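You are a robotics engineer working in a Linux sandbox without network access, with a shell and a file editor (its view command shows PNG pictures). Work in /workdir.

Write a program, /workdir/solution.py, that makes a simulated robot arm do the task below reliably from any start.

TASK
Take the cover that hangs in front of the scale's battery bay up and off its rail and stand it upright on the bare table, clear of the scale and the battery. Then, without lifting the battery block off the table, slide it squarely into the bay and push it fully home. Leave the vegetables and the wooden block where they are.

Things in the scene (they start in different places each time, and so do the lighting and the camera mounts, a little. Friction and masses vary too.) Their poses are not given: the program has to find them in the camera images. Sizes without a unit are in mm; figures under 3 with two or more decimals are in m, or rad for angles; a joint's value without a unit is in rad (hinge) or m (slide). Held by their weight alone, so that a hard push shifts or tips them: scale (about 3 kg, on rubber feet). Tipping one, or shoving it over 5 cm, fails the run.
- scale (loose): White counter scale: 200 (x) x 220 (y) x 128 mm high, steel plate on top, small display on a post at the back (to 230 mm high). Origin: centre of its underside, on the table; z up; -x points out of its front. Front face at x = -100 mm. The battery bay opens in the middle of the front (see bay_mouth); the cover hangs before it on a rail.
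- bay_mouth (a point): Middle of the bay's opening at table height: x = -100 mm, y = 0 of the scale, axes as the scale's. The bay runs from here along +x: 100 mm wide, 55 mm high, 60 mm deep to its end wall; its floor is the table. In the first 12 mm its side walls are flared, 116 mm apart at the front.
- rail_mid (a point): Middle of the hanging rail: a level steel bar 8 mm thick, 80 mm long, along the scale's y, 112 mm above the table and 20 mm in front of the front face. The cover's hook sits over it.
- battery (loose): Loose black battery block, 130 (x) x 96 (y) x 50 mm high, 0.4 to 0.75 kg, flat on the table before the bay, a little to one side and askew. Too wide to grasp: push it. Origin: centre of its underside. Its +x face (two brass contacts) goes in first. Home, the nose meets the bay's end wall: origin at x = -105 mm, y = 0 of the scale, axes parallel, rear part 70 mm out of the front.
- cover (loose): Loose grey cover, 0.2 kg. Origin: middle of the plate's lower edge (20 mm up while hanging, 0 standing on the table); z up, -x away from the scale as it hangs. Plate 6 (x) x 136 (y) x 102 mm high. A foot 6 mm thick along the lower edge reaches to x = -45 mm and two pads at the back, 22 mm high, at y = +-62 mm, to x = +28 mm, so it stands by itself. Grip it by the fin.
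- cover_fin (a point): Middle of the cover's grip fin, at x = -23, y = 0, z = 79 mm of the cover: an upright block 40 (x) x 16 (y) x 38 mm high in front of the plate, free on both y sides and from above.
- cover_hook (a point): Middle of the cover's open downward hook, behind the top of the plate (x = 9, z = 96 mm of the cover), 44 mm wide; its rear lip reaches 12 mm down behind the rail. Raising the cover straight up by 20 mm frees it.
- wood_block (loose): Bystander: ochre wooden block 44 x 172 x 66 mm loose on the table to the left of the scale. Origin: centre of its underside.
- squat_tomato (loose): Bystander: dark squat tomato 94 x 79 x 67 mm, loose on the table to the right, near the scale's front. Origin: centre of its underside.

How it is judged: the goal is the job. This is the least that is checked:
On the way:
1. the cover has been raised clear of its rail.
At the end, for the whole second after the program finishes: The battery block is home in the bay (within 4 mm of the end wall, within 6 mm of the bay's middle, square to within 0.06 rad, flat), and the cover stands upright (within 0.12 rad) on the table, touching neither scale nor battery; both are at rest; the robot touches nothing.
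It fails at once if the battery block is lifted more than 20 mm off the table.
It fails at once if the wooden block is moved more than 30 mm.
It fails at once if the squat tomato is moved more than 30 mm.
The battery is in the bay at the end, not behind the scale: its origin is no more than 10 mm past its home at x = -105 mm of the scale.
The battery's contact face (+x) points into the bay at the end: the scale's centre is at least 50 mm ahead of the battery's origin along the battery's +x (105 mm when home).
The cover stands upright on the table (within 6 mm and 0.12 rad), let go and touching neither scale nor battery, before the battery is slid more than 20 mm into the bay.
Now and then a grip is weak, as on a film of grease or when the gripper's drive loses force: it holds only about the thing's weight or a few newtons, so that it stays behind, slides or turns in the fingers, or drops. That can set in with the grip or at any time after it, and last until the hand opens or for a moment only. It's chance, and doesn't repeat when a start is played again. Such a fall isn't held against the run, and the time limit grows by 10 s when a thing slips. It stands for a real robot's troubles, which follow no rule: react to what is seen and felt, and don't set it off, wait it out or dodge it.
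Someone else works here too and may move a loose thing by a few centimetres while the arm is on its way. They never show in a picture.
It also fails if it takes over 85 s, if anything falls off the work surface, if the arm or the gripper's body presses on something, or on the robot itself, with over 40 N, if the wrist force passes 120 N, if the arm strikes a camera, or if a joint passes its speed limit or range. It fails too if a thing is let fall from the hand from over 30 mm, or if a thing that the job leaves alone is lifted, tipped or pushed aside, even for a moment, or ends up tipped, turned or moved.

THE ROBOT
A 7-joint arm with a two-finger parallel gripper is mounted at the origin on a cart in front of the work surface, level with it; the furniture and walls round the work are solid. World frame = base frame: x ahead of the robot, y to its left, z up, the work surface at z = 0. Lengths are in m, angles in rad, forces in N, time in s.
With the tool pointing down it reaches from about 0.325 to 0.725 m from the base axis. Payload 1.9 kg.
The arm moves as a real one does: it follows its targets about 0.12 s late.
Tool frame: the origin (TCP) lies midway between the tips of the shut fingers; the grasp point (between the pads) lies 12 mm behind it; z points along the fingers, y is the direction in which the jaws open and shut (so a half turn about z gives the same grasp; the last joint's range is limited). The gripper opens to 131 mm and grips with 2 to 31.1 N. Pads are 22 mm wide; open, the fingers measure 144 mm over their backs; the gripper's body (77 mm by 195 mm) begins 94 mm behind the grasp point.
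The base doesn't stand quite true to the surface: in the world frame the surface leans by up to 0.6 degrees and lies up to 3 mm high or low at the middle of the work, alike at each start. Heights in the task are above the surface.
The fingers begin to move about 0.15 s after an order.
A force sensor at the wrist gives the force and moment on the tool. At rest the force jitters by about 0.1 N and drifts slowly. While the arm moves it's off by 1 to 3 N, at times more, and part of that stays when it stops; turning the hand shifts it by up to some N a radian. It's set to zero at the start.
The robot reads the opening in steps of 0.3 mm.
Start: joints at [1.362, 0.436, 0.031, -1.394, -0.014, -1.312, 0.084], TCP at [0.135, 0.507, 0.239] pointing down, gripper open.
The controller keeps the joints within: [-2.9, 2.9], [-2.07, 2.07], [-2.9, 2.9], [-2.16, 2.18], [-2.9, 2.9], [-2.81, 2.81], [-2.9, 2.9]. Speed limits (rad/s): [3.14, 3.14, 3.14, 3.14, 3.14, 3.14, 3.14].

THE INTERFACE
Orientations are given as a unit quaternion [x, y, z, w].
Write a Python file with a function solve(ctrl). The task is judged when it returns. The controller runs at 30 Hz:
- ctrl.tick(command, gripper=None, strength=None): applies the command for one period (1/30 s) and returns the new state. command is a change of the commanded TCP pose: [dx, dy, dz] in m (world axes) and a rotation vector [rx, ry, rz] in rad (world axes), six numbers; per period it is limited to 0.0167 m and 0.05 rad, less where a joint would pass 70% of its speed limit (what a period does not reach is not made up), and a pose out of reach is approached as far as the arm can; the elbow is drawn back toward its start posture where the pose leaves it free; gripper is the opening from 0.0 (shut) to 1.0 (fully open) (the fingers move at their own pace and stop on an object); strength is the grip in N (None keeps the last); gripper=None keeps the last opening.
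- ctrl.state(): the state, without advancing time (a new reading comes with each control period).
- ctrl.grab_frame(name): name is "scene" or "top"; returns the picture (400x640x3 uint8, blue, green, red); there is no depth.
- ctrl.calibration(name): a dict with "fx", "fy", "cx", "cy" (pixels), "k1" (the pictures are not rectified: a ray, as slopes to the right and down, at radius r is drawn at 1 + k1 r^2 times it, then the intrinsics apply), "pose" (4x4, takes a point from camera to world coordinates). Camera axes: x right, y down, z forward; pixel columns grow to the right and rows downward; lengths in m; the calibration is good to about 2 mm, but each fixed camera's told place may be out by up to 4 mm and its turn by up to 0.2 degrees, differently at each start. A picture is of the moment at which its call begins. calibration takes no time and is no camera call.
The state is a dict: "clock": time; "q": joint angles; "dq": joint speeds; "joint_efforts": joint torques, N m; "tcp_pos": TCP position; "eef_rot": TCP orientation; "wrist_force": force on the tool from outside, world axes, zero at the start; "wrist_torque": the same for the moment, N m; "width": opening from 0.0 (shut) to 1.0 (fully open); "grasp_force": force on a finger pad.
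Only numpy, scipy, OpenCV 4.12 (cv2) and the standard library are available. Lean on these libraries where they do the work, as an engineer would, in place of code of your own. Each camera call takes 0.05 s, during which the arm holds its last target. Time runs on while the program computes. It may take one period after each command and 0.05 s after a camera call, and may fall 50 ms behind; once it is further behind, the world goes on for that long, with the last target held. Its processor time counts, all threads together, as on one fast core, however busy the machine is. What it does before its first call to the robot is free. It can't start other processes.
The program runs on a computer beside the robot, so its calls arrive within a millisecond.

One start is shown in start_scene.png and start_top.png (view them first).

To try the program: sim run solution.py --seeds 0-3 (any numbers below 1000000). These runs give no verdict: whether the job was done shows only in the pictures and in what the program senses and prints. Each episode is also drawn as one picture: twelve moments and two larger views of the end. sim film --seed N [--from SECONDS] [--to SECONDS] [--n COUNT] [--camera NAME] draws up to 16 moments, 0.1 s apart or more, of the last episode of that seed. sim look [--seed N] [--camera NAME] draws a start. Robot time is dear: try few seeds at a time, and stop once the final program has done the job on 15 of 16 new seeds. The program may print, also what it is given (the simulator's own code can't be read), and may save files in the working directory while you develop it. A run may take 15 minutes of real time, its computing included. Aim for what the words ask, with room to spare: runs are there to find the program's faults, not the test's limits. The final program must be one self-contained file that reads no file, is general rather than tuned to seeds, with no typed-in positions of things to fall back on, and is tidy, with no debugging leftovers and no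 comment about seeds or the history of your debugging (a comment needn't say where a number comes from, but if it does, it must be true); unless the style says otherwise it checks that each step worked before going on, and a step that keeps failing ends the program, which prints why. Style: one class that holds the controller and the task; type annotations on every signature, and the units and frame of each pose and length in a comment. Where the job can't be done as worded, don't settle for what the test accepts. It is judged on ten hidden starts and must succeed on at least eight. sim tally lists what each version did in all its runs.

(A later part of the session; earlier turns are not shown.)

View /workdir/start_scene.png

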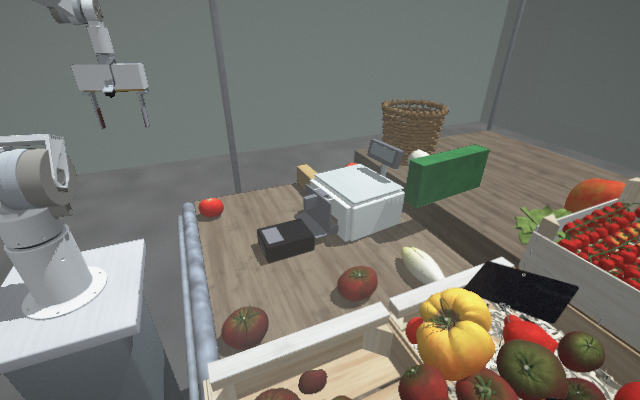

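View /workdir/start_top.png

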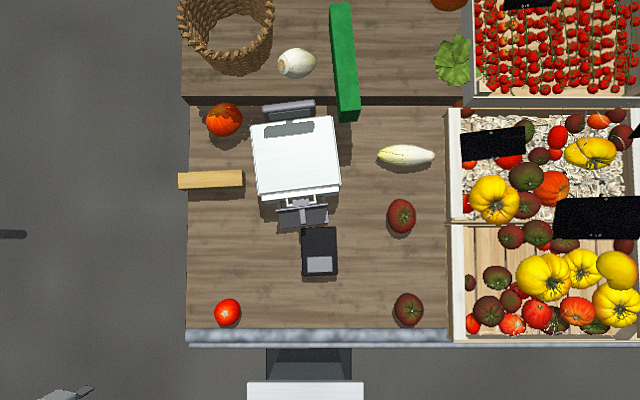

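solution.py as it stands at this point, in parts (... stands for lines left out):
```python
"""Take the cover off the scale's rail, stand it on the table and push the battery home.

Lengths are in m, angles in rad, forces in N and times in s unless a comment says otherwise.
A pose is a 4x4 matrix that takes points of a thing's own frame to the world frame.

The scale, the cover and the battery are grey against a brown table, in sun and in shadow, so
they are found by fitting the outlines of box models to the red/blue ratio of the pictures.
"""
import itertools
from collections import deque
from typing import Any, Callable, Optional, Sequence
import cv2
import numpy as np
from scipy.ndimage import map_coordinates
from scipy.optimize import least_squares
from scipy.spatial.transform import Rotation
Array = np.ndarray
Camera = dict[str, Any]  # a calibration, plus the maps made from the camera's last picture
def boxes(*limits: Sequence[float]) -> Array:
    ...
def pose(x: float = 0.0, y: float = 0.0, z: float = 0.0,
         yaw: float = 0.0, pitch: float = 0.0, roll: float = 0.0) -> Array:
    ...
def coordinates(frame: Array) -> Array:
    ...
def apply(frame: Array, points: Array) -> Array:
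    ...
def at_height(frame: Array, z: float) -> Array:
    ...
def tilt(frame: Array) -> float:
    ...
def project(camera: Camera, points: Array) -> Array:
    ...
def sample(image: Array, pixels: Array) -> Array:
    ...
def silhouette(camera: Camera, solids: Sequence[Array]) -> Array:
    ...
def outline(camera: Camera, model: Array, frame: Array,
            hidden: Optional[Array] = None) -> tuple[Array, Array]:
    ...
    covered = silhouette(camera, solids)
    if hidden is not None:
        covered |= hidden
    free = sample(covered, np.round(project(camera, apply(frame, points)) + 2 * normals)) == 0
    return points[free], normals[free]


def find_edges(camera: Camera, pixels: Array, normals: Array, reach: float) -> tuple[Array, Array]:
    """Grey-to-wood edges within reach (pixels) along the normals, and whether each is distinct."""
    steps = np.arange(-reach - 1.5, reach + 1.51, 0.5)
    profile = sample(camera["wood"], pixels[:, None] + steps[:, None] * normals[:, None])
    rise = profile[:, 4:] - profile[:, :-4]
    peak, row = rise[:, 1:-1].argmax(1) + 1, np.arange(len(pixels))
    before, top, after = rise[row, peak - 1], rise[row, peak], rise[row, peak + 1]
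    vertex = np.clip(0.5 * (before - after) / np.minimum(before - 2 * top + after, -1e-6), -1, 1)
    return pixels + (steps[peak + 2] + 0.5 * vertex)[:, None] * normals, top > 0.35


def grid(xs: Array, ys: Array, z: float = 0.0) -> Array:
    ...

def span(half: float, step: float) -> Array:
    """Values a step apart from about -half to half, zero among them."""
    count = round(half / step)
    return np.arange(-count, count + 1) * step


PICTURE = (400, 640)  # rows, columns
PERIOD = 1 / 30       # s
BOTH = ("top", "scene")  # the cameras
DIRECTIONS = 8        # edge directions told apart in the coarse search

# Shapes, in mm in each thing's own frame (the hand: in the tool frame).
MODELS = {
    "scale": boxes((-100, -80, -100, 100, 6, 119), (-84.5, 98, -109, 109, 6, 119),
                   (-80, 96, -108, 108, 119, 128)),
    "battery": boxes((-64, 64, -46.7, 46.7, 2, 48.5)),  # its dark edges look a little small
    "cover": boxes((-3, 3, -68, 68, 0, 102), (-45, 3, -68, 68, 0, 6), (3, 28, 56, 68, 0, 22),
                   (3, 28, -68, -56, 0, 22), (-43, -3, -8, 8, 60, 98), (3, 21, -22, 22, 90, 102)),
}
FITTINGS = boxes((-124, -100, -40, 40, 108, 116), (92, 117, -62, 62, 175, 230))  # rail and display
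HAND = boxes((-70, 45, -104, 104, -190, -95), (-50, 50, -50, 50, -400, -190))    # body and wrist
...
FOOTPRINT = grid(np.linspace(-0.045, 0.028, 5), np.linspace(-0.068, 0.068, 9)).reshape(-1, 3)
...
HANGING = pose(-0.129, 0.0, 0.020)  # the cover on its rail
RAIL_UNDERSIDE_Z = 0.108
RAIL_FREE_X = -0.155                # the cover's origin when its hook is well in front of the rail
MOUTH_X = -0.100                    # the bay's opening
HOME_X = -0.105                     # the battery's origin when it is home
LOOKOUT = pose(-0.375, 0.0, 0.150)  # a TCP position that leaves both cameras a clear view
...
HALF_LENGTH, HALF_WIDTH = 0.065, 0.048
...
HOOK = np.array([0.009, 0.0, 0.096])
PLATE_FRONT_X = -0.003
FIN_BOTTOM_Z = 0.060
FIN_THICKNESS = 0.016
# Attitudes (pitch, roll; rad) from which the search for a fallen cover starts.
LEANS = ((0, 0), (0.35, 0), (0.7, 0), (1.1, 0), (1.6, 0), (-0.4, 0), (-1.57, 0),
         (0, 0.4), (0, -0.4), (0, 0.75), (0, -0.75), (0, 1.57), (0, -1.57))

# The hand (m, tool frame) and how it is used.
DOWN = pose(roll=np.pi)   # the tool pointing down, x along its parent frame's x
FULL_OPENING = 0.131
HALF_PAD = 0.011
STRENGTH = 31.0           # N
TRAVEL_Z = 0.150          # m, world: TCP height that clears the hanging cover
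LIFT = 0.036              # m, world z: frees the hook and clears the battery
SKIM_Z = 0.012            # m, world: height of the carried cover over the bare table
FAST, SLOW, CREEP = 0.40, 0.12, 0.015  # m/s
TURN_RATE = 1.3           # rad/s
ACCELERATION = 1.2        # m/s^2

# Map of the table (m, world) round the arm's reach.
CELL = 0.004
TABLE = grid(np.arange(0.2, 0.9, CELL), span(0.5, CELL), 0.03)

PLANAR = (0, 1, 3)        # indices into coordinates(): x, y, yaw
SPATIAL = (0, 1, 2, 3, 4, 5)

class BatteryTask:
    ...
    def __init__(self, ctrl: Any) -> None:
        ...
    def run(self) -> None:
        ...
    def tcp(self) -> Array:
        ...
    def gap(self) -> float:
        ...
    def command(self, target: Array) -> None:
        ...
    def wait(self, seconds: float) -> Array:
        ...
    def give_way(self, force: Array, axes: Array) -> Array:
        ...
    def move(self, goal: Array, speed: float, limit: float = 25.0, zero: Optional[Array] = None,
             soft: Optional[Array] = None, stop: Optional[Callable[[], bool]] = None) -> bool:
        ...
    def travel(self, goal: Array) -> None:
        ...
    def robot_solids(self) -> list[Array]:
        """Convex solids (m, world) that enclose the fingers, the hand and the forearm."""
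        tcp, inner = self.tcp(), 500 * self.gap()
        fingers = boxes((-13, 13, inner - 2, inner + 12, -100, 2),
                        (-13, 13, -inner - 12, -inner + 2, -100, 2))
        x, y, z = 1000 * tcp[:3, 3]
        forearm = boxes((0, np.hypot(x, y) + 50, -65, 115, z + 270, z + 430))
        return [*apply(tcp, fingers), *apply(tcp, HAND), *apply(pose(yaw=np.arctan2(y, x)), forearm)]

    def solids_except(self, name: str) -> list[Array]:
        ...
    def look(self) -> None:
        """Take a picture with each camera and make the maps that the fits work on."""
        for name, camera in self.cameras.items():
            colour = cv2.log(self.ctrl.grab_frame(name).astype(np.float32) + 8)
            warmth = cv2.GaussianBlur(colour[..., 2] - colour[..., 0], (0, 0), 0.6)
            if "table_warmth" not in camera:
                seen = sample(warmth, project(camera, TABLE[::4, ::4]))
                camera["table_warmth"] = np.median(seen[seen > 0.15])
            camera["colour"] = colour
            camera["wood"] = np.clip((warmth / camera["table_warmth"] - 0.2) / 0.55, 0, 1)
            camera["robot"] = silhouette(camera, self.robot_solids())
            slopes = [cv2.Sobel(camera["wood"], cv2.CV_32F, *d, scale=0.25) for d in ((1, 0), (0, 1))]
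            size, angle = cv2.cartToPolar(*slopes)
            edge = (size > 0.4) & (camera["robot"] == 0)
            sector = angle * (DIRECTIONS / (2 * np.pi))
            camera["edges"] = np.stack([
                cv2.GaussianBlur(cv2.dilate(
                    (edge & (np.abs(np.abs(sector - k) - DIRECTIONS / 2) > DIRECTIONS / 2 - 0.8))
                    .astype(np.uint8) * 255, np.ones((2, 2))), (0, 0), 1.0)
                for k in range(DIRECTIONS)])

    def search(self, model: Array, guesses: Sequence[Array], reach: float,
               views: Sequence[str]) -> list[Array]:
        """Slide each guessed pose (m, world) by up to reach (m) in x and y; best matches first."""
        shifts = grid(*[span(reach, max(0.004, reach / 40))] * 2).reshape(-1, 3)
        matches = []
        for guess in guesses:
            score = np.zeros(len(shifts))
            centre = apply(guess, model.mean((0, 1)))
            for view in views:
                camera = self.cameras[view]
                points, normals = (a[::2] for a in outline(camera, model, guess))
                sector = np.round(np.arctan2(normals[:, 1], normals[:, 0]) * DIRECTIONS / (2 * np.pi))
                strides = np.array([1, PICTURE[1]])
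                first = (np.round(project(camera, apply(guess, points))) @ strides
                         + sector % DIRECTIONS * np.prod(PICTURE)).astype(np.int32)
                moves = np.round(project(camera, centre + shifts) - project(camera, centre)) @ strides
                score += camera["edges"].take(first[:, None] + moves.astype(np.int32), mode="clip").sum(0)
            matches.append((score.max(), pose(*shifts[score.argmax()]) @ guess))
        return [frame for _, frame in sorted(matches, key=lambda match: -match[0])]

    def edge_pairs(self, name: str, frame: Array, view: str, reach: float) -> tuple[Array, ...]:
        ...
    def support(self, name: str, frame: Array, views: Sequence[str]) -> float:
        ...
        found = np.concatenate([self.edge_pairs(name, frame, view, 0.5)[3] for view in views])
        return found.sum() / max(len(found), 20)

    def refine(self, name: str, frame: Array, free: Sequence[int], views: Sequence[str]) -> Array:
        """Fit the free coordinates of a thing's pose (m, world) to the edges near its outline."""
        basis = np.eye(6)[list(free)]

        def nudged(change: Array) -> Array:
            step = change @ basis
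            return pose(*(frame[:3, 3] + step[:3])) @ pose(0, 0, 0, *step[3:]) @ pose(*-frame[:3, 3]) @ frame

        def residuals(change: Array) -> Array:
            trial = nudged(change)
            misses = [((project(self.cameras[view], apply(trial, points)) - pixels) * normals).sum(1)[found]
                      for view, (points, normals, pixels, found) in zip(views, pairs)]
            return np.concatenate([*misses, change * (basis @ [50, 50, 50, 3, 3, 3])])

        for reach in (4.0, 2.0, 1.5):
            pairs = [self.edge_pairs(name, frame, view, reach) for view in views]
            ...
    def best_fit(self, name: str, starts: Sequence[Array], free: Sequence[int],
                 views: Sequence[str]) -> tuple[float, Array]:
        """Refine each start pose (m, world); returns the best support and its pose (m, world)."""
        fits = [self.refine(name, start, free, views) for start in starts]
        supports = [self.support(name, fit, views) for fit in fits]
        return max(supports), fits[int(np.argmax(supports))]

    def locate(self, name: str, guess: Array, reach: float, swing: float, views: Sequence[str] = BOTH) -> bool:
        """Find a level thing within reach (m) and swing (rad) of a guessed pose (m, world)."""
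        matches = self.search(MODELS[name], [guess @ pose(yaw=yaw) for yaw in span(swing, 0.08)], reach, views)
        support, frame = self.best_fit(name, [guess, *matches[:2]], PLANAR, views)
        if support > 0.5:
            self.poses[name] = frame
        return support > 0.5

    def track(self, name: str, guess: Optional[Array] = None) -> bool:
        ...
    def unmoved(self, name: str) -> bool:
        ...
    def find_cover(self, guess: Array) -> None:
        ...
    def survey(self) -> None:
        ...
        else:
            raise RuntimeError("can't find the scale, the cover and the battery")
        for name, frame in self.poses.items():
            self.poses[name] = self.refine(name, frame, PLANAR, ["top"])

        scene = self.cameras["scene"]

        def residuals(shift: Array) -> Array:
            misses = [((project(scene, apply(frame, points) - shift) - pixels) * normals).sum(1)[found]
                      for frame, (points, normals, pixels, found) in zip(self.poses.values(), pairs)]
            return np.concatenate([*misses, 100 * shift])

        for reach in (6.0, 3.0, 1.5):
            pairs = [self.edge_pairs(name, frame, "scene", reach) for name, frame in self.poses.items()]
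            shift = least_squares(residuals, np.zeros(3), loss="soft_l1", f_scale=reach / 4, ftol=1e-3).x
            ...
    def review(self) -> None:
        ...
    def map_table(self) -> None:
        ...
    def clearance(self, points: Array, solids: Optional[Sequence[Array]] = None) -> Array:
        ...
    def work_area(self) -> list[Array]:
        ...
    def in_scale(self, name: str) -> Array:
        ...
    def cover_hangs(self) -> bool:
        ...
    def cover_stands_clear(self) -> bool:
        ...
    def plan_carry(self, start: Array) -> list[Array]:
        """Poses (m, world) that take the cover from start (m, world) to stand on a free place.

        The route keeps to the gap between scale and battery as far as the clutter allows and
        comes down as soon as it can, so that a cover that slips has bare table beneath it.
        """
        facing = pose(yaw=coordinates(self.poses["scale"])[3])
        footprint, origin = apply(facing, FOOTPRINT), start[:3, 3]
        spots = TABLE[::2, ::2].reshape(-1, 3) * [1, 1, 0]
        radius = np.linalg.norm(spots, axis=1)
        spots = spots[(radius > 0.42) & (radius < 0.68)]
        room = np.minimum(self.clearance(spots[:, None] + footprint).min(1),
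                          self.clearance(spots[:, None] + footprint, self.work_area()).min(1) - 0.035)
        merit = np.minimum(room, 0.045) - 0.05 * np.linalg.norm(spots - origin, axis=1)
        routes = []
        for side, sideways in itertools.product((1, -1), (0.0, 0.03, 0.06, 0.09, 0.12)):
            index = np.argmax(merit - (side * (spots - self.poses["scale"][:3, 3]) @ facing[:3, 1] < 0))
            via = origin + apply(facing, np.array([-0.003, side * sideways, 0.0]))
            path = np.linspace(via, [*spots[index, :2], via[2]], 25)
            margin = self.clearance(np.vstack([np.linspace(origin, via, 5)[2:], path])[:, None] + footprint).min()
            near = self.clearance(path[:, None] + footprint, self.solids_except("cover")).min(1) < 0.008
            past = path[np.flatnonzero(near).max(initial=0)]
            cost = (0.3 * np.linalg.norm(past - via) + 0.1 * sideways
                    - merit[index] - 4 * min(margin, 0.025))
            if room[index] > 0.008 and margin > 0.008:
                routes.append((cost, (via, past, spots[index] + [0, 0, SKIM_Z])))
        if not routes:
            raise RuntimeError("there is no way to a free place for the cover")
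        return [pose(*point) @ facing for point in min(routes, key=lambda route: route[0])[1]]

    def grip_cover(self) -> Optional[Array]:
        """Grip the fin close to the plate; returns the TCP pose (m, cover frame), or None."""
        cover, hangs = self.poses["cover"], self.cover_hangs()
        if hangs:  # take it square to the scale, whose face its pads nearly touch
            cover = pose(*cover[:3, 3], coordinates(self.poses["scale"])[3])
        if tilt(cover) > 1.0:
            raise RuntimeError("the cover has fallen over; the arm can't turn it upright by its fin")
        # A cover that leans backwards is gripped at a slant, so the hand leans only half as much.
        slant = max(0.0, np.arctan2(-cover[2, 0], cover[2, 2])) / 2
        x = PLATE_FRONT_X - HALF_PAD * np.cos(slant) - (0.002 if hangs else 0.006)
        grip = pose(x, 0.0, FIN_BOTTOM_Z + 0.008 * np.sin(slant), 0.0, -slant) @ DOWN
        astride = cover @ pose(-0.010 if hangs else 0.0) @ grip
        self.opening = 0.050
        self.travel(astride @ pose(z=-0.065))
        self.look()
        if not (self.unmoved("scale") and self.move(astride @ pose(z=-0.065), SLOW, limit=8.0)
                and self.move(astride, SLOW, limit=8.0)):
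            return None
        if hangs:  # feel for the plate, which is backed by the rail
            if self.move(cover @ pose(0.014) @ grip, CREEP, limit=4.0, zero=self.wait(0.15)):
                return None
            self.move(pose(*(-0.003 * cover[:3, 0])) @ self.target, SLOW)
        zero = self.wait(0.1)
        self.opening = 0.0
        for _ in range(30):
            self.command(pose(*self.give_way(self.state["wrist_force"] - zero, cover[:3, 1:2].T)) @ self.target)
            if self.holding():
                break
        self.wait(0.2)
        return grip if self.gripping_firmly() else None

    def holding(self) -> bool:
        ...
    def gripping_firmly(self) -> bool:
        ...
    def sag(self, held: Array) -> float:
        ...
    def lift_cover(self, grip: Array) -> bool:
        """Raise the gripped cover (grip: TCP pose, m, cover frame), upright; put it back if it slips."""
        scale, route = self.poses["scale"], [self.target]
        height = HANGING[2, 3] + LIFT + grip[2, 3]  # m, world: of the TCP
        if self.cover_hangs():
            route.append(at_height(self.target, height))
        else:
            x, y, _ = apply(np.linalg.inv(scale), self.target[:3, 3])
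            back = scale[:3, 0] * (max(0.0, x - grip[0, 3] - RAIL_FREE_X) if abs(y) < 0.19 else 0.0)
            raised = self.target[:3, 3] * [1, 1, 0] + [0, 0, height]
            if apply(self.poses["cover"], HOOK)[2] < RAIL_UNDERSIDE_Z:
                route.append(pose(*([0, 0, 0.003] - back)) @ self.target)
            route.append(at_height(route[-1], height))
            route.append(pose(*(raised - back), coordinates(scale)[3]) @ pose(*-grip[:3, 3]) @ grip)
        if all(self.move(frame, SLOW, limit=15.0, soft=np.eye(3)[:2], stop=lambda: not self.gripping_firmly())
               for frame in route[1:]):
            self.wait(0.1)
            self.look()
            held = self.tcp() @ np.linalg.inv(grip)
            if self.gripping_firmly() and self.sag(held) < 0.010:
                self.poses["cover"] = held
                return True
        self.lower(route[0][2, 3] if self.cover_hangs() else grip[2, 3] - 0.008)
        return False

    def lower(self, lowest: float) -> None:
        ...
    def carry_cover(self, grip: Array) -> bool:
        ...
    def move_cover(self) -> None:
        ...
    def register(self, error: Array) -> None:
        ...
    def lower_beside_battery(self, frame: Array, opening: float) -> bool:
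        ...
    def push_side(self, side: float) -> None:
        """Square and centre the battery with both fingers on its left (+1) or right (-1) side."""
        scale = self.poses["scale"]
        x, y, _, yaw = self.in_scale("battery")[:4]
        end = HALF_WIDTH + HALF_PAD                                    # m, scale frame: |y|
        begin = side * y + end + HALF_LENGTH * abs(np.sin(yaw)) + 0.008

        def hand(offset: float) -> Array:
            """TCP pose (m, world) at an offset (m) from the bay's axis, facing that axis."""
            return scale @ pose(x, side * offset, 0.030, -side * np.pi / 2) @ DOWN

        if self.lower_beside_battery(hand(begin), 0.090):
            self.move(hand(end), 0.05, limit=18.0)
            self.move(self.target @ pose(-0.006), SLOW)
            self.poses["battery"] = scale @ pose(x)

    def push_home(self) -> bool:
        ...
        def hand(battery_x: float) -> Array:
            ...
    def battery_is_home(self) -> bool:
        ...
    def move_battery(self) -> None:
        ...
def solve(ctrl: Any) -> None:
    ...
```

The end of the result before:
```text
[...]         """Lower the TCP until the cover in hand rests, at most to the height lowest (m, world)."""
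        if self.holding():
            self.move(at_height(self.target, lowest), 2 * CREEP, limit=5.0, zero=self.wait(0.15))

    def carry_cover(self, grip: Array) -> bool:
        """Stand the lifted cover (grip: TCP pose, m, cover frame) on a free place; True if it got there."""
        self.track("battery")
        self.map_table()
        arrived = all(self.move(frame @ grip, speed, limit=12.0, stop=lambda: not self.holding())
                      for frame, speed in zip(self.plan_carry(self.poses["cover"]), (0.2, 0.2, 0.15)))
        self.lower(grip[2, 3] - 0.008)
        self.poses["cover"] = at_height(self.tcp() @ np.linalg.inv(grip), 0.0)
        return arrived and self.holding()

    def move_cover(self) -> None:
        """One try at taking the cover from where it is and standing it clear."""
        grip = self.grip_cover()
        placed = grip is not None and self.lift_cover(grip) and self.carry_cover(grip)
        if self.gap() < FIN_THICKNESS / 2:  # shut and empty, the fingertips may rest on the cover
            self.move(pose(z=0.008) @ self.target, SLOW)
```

```bash
cd /workdir; python3 - <<'E'
s=open("solution.py").read()
def rep(a,b):
    global s
    assert s.count(a)==1,a
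    s=s.replace(a,b)
a=s.index("            slopes = [cv2.Sobel");b=s.index("    def search(")
s=s[:a]+'''            camera["edges"] = edge_maps(camera["wood"], camera["robot"])

'''+s[b:]
rep('''def find_edges(''','''def edge_maps(wood: Array, hidden: Array) -> Array:
    """Softened maps (direction, row, column) of the grey-to-wood edges outside a mask."""
    size, angle = cv2.cartToPolar(cv2.Sobel(wood, cv2.CV_32F, 1, 0), cv2.Sobel(wood, cv2.CV_32F, 0, 1))
    edge = (size > 1.6) & (hidden == 0)
    sector, half = angle * (DIRECTIONS / (2 * np.pi)), DIRECTIONS / 2
    maps = []
    for direction in range(DIRECTIONS):
        aligned = half - np.abs(np.abs(sector - direction) - half) < 0.8
        marked = cv2.dilate((edge & aligned).astype(np.uint8) * 255, np.ones((2, 2)))
        maps.append(cv2.GaussianBlur(marked, (0, 0), 1.0))
    return np.stack(maps)


def find_edges(''')
rep('''PICTURE = (400, 640)  # rows, columns
PERIOD = 1 / 30       # s
BOTH = ("top", "scene")  # the cameras
DIRECTIONS = 8        # edge''','''PERIOD = 1 / 30          # s
PICTURE = (400, 640)     # rows, columns
BOTH = ("top", "scene")  # the cameras
DIRECTIONS = 8           # edge''')
rep("# The hand (m, tool frame) and how it is used.","# The hand and how it is used.")
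rep("FULL_OPENING = 0.131\nHALF_PAD = 0.011\n","FULL_OPENING = 0.131      # m, tool y\nHALF_PAD = 0.011          # m, tool x\n")
rep("# Map of the table (m, world) round the arm's reach.","# Cells (m, world) of a map that takes in the arm's reach, at half the clutter's height.")
rep('''        tcp, inner = self.tcp(), 500 * self.gap()
''','''        tcp, inner = self.tcp(), 500 * self.gap()  # inner: mm, tool y
''')
rep("x, y, z = 1000 * tcp[:3, 3]\n","x, y, z = 1000 * tcp[:3, 3]  # mm, world\n")
rep('''    def locate(self, name: str, guess: Array, reach: float, swing: float, views: Sequence[str] = BOTH) -> bool:''','''    def locate(self, name: str, guess: Array, reach: float, swing: float,
               views: Sequence[str] = BOTH) -> bool:''')
rep('''        matches = self.search(MODELS[name], [guess @ pose(yaw=yaw) for yaw in span(swing, 0.08)], reach, views)
''','''        guesses = [guess @ pose(yaw=yaw) for yaw in span(swing, 0.08)]
        matches = self.search(MODELS[name], guesses, reach, views)
''')
rep('''            margin = self.clearance(np.vstack([np.linspace(origin, via, 5)[2:], path])[:, None] + footprint).min()
''','''            swept = np.vstack([np.linspace(origin, via, 5)[2:], path])[:, None] + footprint
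            margin = self.clearance(swept).min()
''')
rep('''            self.command(pose(*self.give_way(self.state["wrist_force"] - zero, cover[:3, 1:2].T)) @ self.target)
''','''            retreat = self.give_way(self.state["wrist_force"] - zero, cover[:3, 1:2].T)
            self.command(pose(*retreat) @ self.target)
''')
rep('''        def nudged(change: Array) -> Array:
''','''        def nudged(change: Array) -> Array:
            """The pose shifted (m) and turned about its origin (rad), both in world axes."""
''')
rep('''        def residuals(change: Array) -> Array:
''','''        def residuals(change: Array) -> Array:
            """Distances (pixels) from outline to edges, and a weak pull towards no change."""
''')
rep('''        def residuals(shift: Array) -> Array:
''','''        def residuals(shift: Array) -> Array:
            """Distances (pixels) from outlines to edges with the camera shifted (m, world)."""
''')
rep('''        astride = cover @ pose(-0.010 if hangs else 0.0) @ grip
''','''        astride = cover @ pose(-0.010 if hangs else 0.0) @ grip  # m, world: open fingers round the fin
''')
rep('''            x, y, _ = apply(np.linalg.inv(scale), self.target[:3, 3])
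''','''            # A dropped cover is drawn away from the scale (back: m, world), first if it is under the rail.
            x, y, _ = apply(np.linalg.inv(scale), self.target[:3, 3])  # m, scale frame
''')
rep('''        footprint, origin = apply(facing, FOOTPRINT), start[:3, 3]
''','''        footprint, origin = apply(facing, FOOTPRINT), start[:3, 3]  # m, world, like all points below
''')
rep('''        end = HALF_WIDTH + HALF_PAD                                    # m, scale frame: |y|
        begin = side * y + end + HALF_LENGTH * abs(np.sin(yaw)) + 0.008
''','''        end = HALF_WIDTH + HALF_PAD                                      # m from the bay's axis
        begin = side * y + end + HALF_LENGTH * abs(np.sin(yaw)) + 0.008  # m from the bay's axis
''')
rep('''A pose is a 4x4 matrix that takes points of a thing's own frame to the world frame.
''','''A pose is a 4x4 matrix that takes points of a thing's own frame to the world frame; in a product
"a @ pose(...)" the second factor is in a's frame.
''')
open("solution.py","w").write(s)
E
awk 'length>110{print FILENAME":"FNR": "length}' solution.py; OMP_NUM_THREADS=1 python3 off.py | cut -c1-90 | head -4; sim run solution.py --seeds 100-103
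```

```text
0 [0.274 0.034 0.015 0.04 ] [ 0.75   0.003 -0.056] [-0.245 -0.023  0.051] [-0.172  0.109  
1 [0.245 0.034 0.015 0.036] [0.759 0.039 0.134] [-0.245 -0.042  0.018] [-0.342  0.175 -3.3
2 [0.23  0.033 0.013 0.035] [0.773 0.023 0.102] [-0.249  0.035  0.179] [-0.059  0.217 -3. 
3 [0.233 0.032 0.013 0.034] [ 0.751 -0.005 -0.09 ] [-0.245  0.015  0.058] [-0.347  0.112 -
seed 100: ran (30.85 s, 0.08 s of it while the program computed)
  peaks (forces smoothed over 0.04 s; joint_speed as a share of its limit): {'wrist_N': 9.09, 'joint_speed': 0.43}
  printed:
    Done: the cover stands clear and the battery is seated, seen 0.3 mm short, -0.7 mm aside and 0.002 rad askew.
seed 101: ran (30.57 s, 0.07 s of it while the program computed)
  peaks (forces smoothed over 0.04 s; joint_speed as a share of its limit): {'wrist_N': 8.94, 'joint_speed': 0.43}
  printed:
    Done: the cover stands clear and the battery is seated, seen 1.9 mm short, -1.4 mm aside and -0.005 rad askew.
seed 102: ran (23.37 s, 0.31 s of it while the program computed)
  peaks (forces smoothed over 0.04 s; joint_speed as a share of its limit): {'wrist_N': 9.02, 'joint_speed': 0.35}
  printed:
    Done: the cover stands clear and the battery is seated, seen 2.4 mm short, -0.5 mm aside and -0.009 rad askew.
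seed 103: ran (30.88 s, 0.15 s of it while the program computed)
  peaks (forces smoothed over 0.04 s; joint_speed as a share of its limit): {'wrist_N': 12.45, 'joint_speed': 0.44}
  printed:
    Done: the cover stands clear and the battery is seated, seen 1.4 mm short, 0.2 mm aside and 0.000 rad askew.
seed 100 drawn, picture: /workdir/pics/film_28_100.png
seed 101 drawn, picture: /workdir/pics/film_28_101.png
seed 102 drawn, picture: /workdir/pics/film_28_102.png
seed 103 drawn, picture: /workdir/pics/film_28_103.png
4 run
```

```bash
cd /workdir; sim run solution.py --seeds 104-107 | grep -v drawn; sim run solution.py --seeds 108-111| grep -v drawn
```

View /workdir/pics/film_28_102.png

```text
seed 104: ran (24.17 s, 0.17 s of it while the program computed)
  peaks (forces smoothed over 0.04 s; joint_speed as a share of its limit): {'wrist_N': 9.97, 'joint_speed': 0.37}
  printed:
    Done: the cover stands clear and the battery is seated, seen 1.8 mm short, -1.5 mm aside and -0.007 rad askew.
seed 105: ran (30.43 s, 0.2 s of it while the program computed)
  peaks (forces smoothed over 0.04 s; joint_speed as a share of its limit): {'wrist_N': 9.02, 'joint_speed': 0.45}
  printed:
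    Done: the cover stands clear and the battery is seated, seen 1.6 mm short, -2.3 mm aside and -0.017 rad askew.
seed 106: ran (30.93 s, 0.07 s of it while the program computed)
  peaks (forces smoothed over 0.04 s; joint_speed as a share of its limit): {'wrist_N': 9.11, 'joint_speed': 0.44}
  printed:
    Done: the cover stands clear and the battery is seated, seen 1.9 mm short, -0.7 mm aside and -0.003 rad askew.
seed 107: ran (23.69 s, 0.46 s of it while the program computed)
  peaks (forces smoothed over 0.04 s; joint_speed as a share of its limit): {'wrist_N': 8.84, 'joint_speed': 0.35}
  printed:
    Done: the cover stands clear and the battery is seated, seen 1.9 mm short, -0.4 mm aside and -0.000 rad askew.
4 run
seed 108: ran (23.78 s, 0.25 s of it while the program computed)
  peaks (forces smoothed over 0.04 s; joint_speed as a share of its limit): {'wrist_N': 9.04, 'joint_speed': 0.37}
  printed:
    Done: the cover stands clear and the battery is seated, seen 1.4 mm short, -0.8 mm aside and -0.016 rad askew.
seed 109: ran (31.43 s, 0.2 s of it while the program computed)
  peaks (forces smoothed over 0.04 s; joint_speed as a share of its limit): {'wrist_N': 9.64, 'joint_speed': 0.42}
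  printed:
    Done: the cover stands clear and the battery is seated, seen 1.8 mm short, -0.7 mm aside and 0.001 rad askew.
seed 110: ran (24.0 s, 0.23 s of it while the program computed)
  peaks (forces smoothed over 0.04 s; joint_speed as a share of its limit): {'wrist_N': 9.25, 'joint_speed': 0.35}
  printed:
    Done: the cover stands clear and the battery is seated, seen 2.3 mm short, -0.2 mm aside and -0.002 rad askew.
seed 111: ran (23.71 s, 0.24 s of it while the program computed)
  peaks (forces smoothed over 0.04 s; joint_speed as a share of its limit): {'wrist_N': 8.76, 'joint_speed': 0.36}
  printed:
    Done: the cover stands clear and the battery is seated, seen 1.1 mm short, -0.2 mm aside and -0.004 rad askew.
4 run
```

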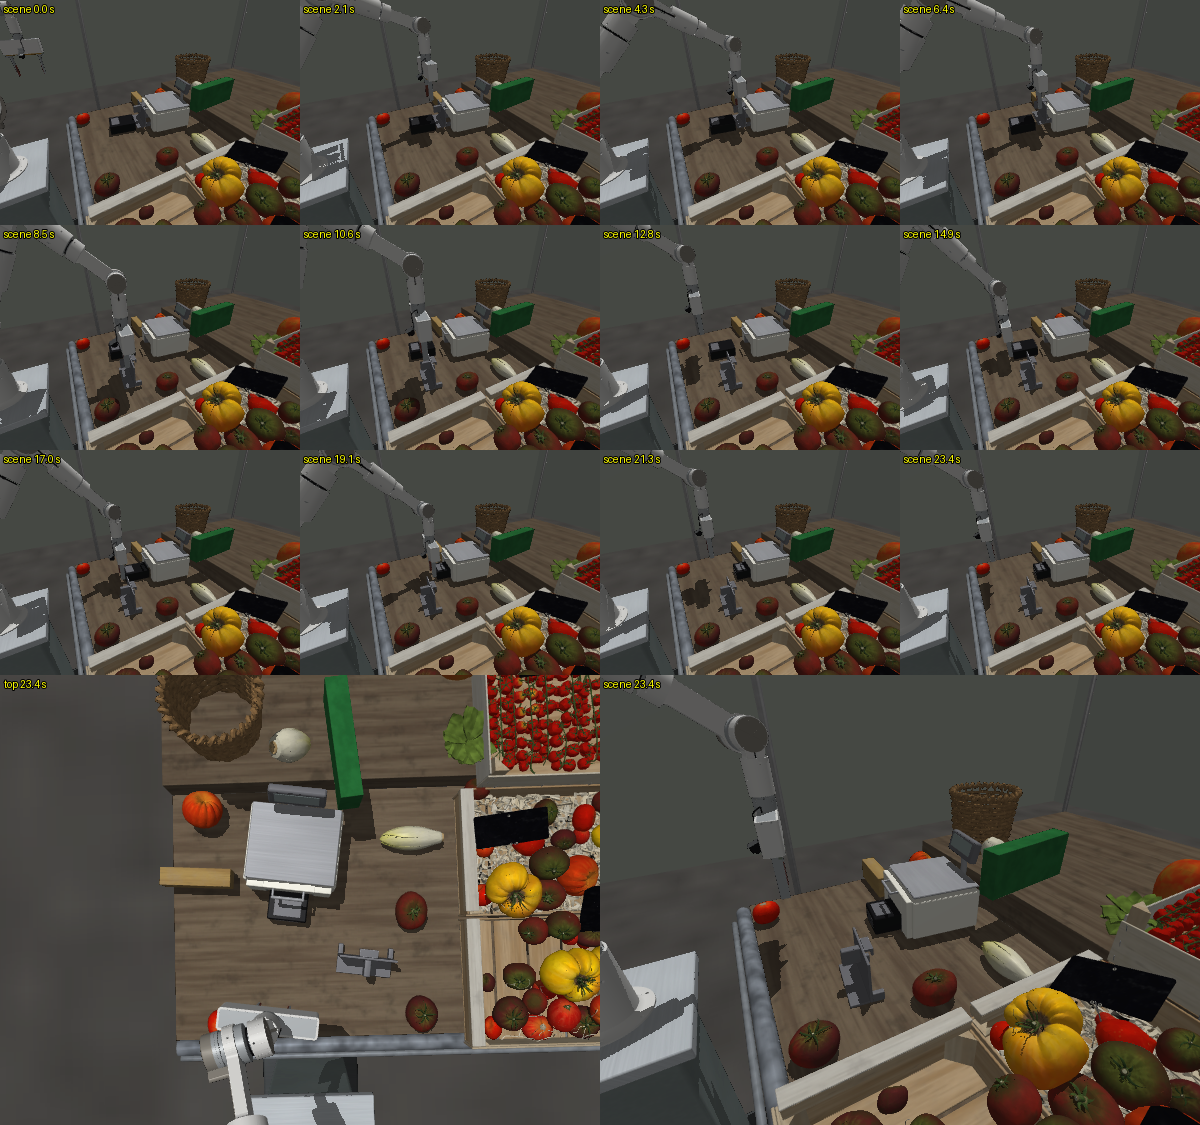

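```bash
cd /workdir; sim run solution.py --seeds 112-115 | grep -v drawn; sim tally; python3 - <<'E'
import cv2,glob,numpy as np
ims=[]
for s in range(100,116):
    im=cv2.imread(glob.glob(f"pics/film_*_{s}.png")[0])[760:1070,130:500].copy();cv2.putText(im,str(s),(5,20),0,.7,(0,255,255),2);ims.append(im)
cv2.imwrite("ends.png",np.vstack([np.hstack(ims[i*4:i*4+4]) for i in range(4)]))
E
```

View /workdir/ends.png

```text
seed 112: ran (31.22 s, 0.49 s of it while the program computed)
  peaks (forces smoothed over 0.04 s; joint_speed as a share of its limit): {'wrist_N': 8.86, 'joint_speed': 0.41}
  printed:
    Done: the cover stands clear and the battery is seated, seen 1.9 mm short, -0.2 mm aside and 0.002 rad askew.
seed 113: ran (23.36 s, 0.33 s of it while the program computed)
  peaks (forces smoothed over 0.04 s; joint_speed as a share of its limit): {'wrist_N': 9.26, 'joint_speed': 0.35}
  printed:
    Done: the cover stands clear and the battery is seated, seen 1.8 mm short, -0.6 mm aside and -0.001 rad askew.
seed 114: ran (24.05 s, 0.25 s of it while the program computed)
  peaks (forces smoothed over 0.04 s; joint_speed as a share of its limit): {'wrist_N': 8.76, 'joint_speed': 0.36}
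  printed:
    Done: the cover stands clear and the battery is seated, seen 1.7 mm short, -0.1 mm aside and -0.007 rad askew.
seed 115: ran (30.76 s, 0.42 s of it while the program computed)
  peaks (forces smoothed over 0.04 s; joint_speed as a share of its limit): {'wrist_N': 9.38, 'joint_speed': 0.41}
  printed:
    Done: the cover stands clear and the battery is seated, seen 1.4 mm short, -0.8 mm aside and -0.001 rad askew.
4 run
version 1, grab.py: 1 runs, on seeds 0; peak wrist force 0 N, highest fall 0 mm, largest shift of a thing to be left alone 0 mm
version 2, grab.py: 11 runs, on seeds 1-11; peak wrist force 0 N, highest fall 0 mm, largest shift of a thing to be left alone 0 mm
version 3, dev.py: 1 runs, on seeds 1; peak wrist force 9 N, highest fall 0 mm, largest shift of a thing to be left alone 0 mm
version 4, dev.py: 6 runs, on seeds 2-7; peak wrist force 9 N, highest fall 0 mm, largest shift of a thing to be left alone 0 mm
version 5, devdrop.py: 1 runs, on seeds 2; peak wrist force 11 N, highest fall 33 mm, largest shift of a thing to be left alone 0 mm
version 6, devdrop.py: 1 runs, on seeds 4; peak wrist force 12 N, highest fall 28 mm, largest shift of a thing to be left alone 0 mm
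version 7, devdrop.py: 1 runs, on seeds 11; peak wrist force 10 N, highest fall 33 mm, largest shift of a thing to be left alone 0 mm
version 8, devdrop.py: 1 runs, on seeds 8; peak wrist force 7 N, highest fall 3 mm, largest shift of a thing to be left alone 0 mm
version 9, devdrop.py: 1 runs, on seeds 10; peak wrist force 9 N, highest fall 2 mm, largest shift of a thing to be left alone 0 mm
version 10, solution.py as it stands: 16 runs, on seeds 100-115; peak wrist force 12 N, highest fall 0 mm, largest shift of a thing to be left alone 0 mm
```

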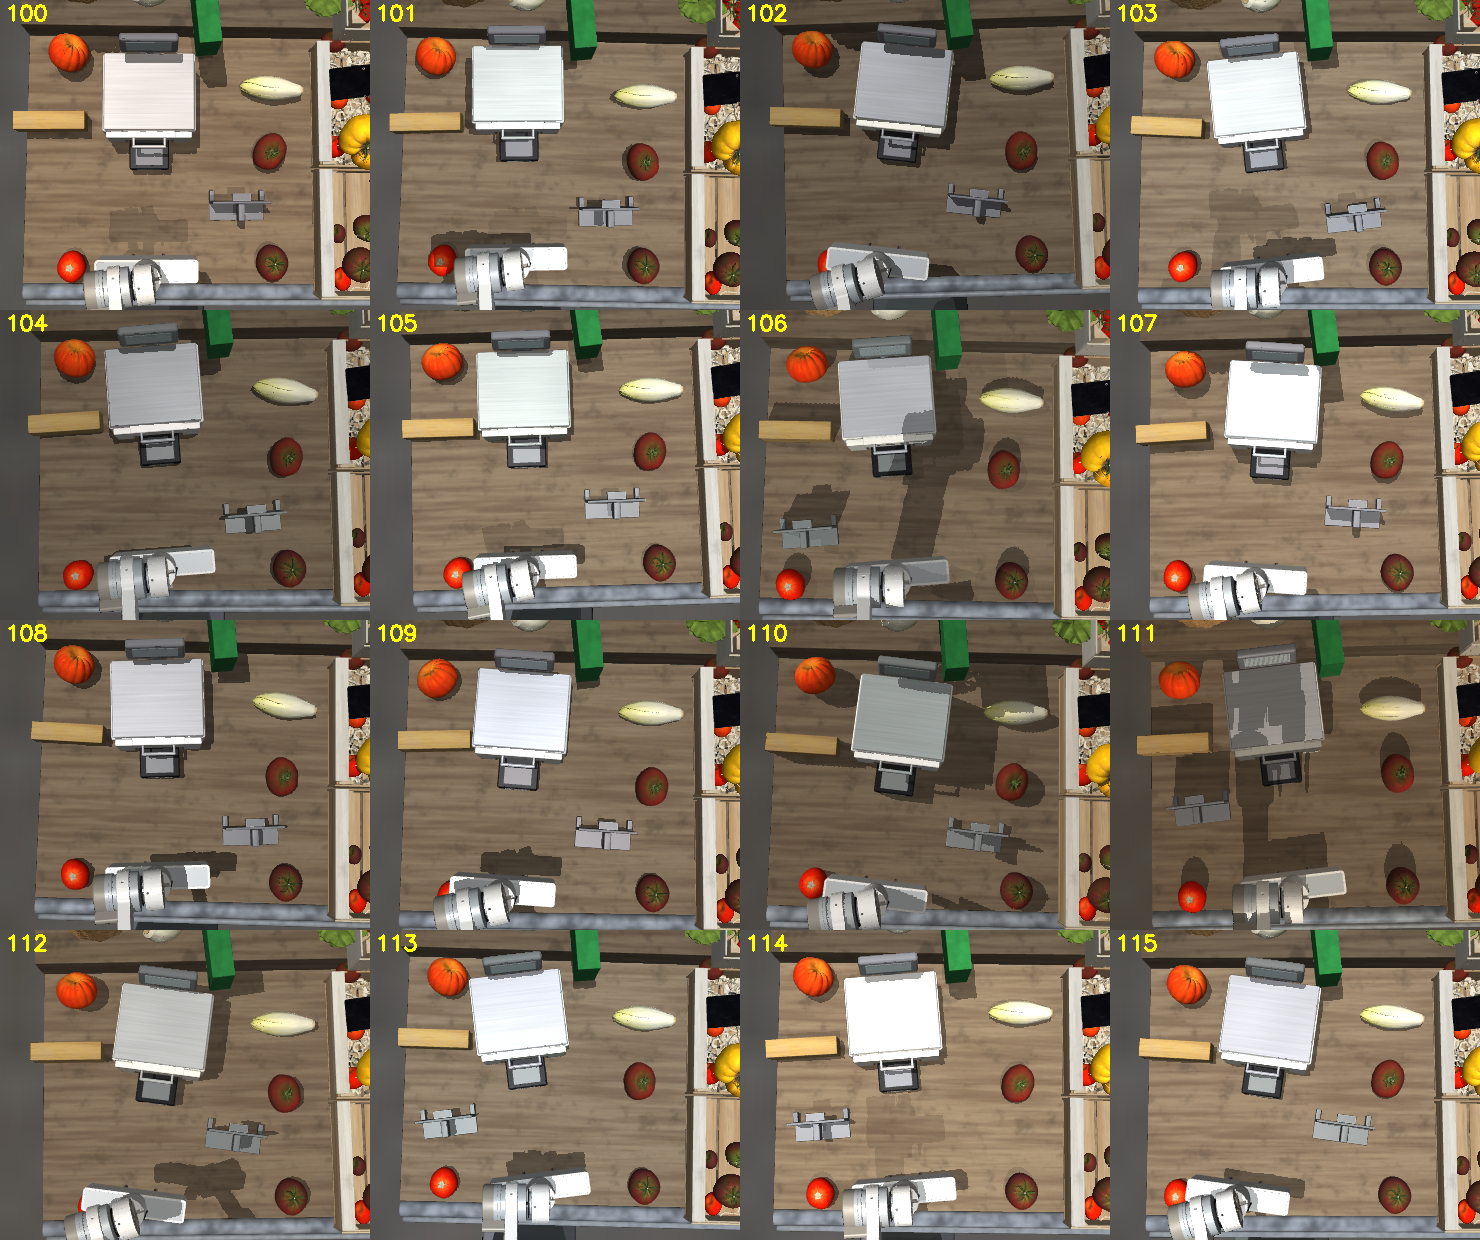

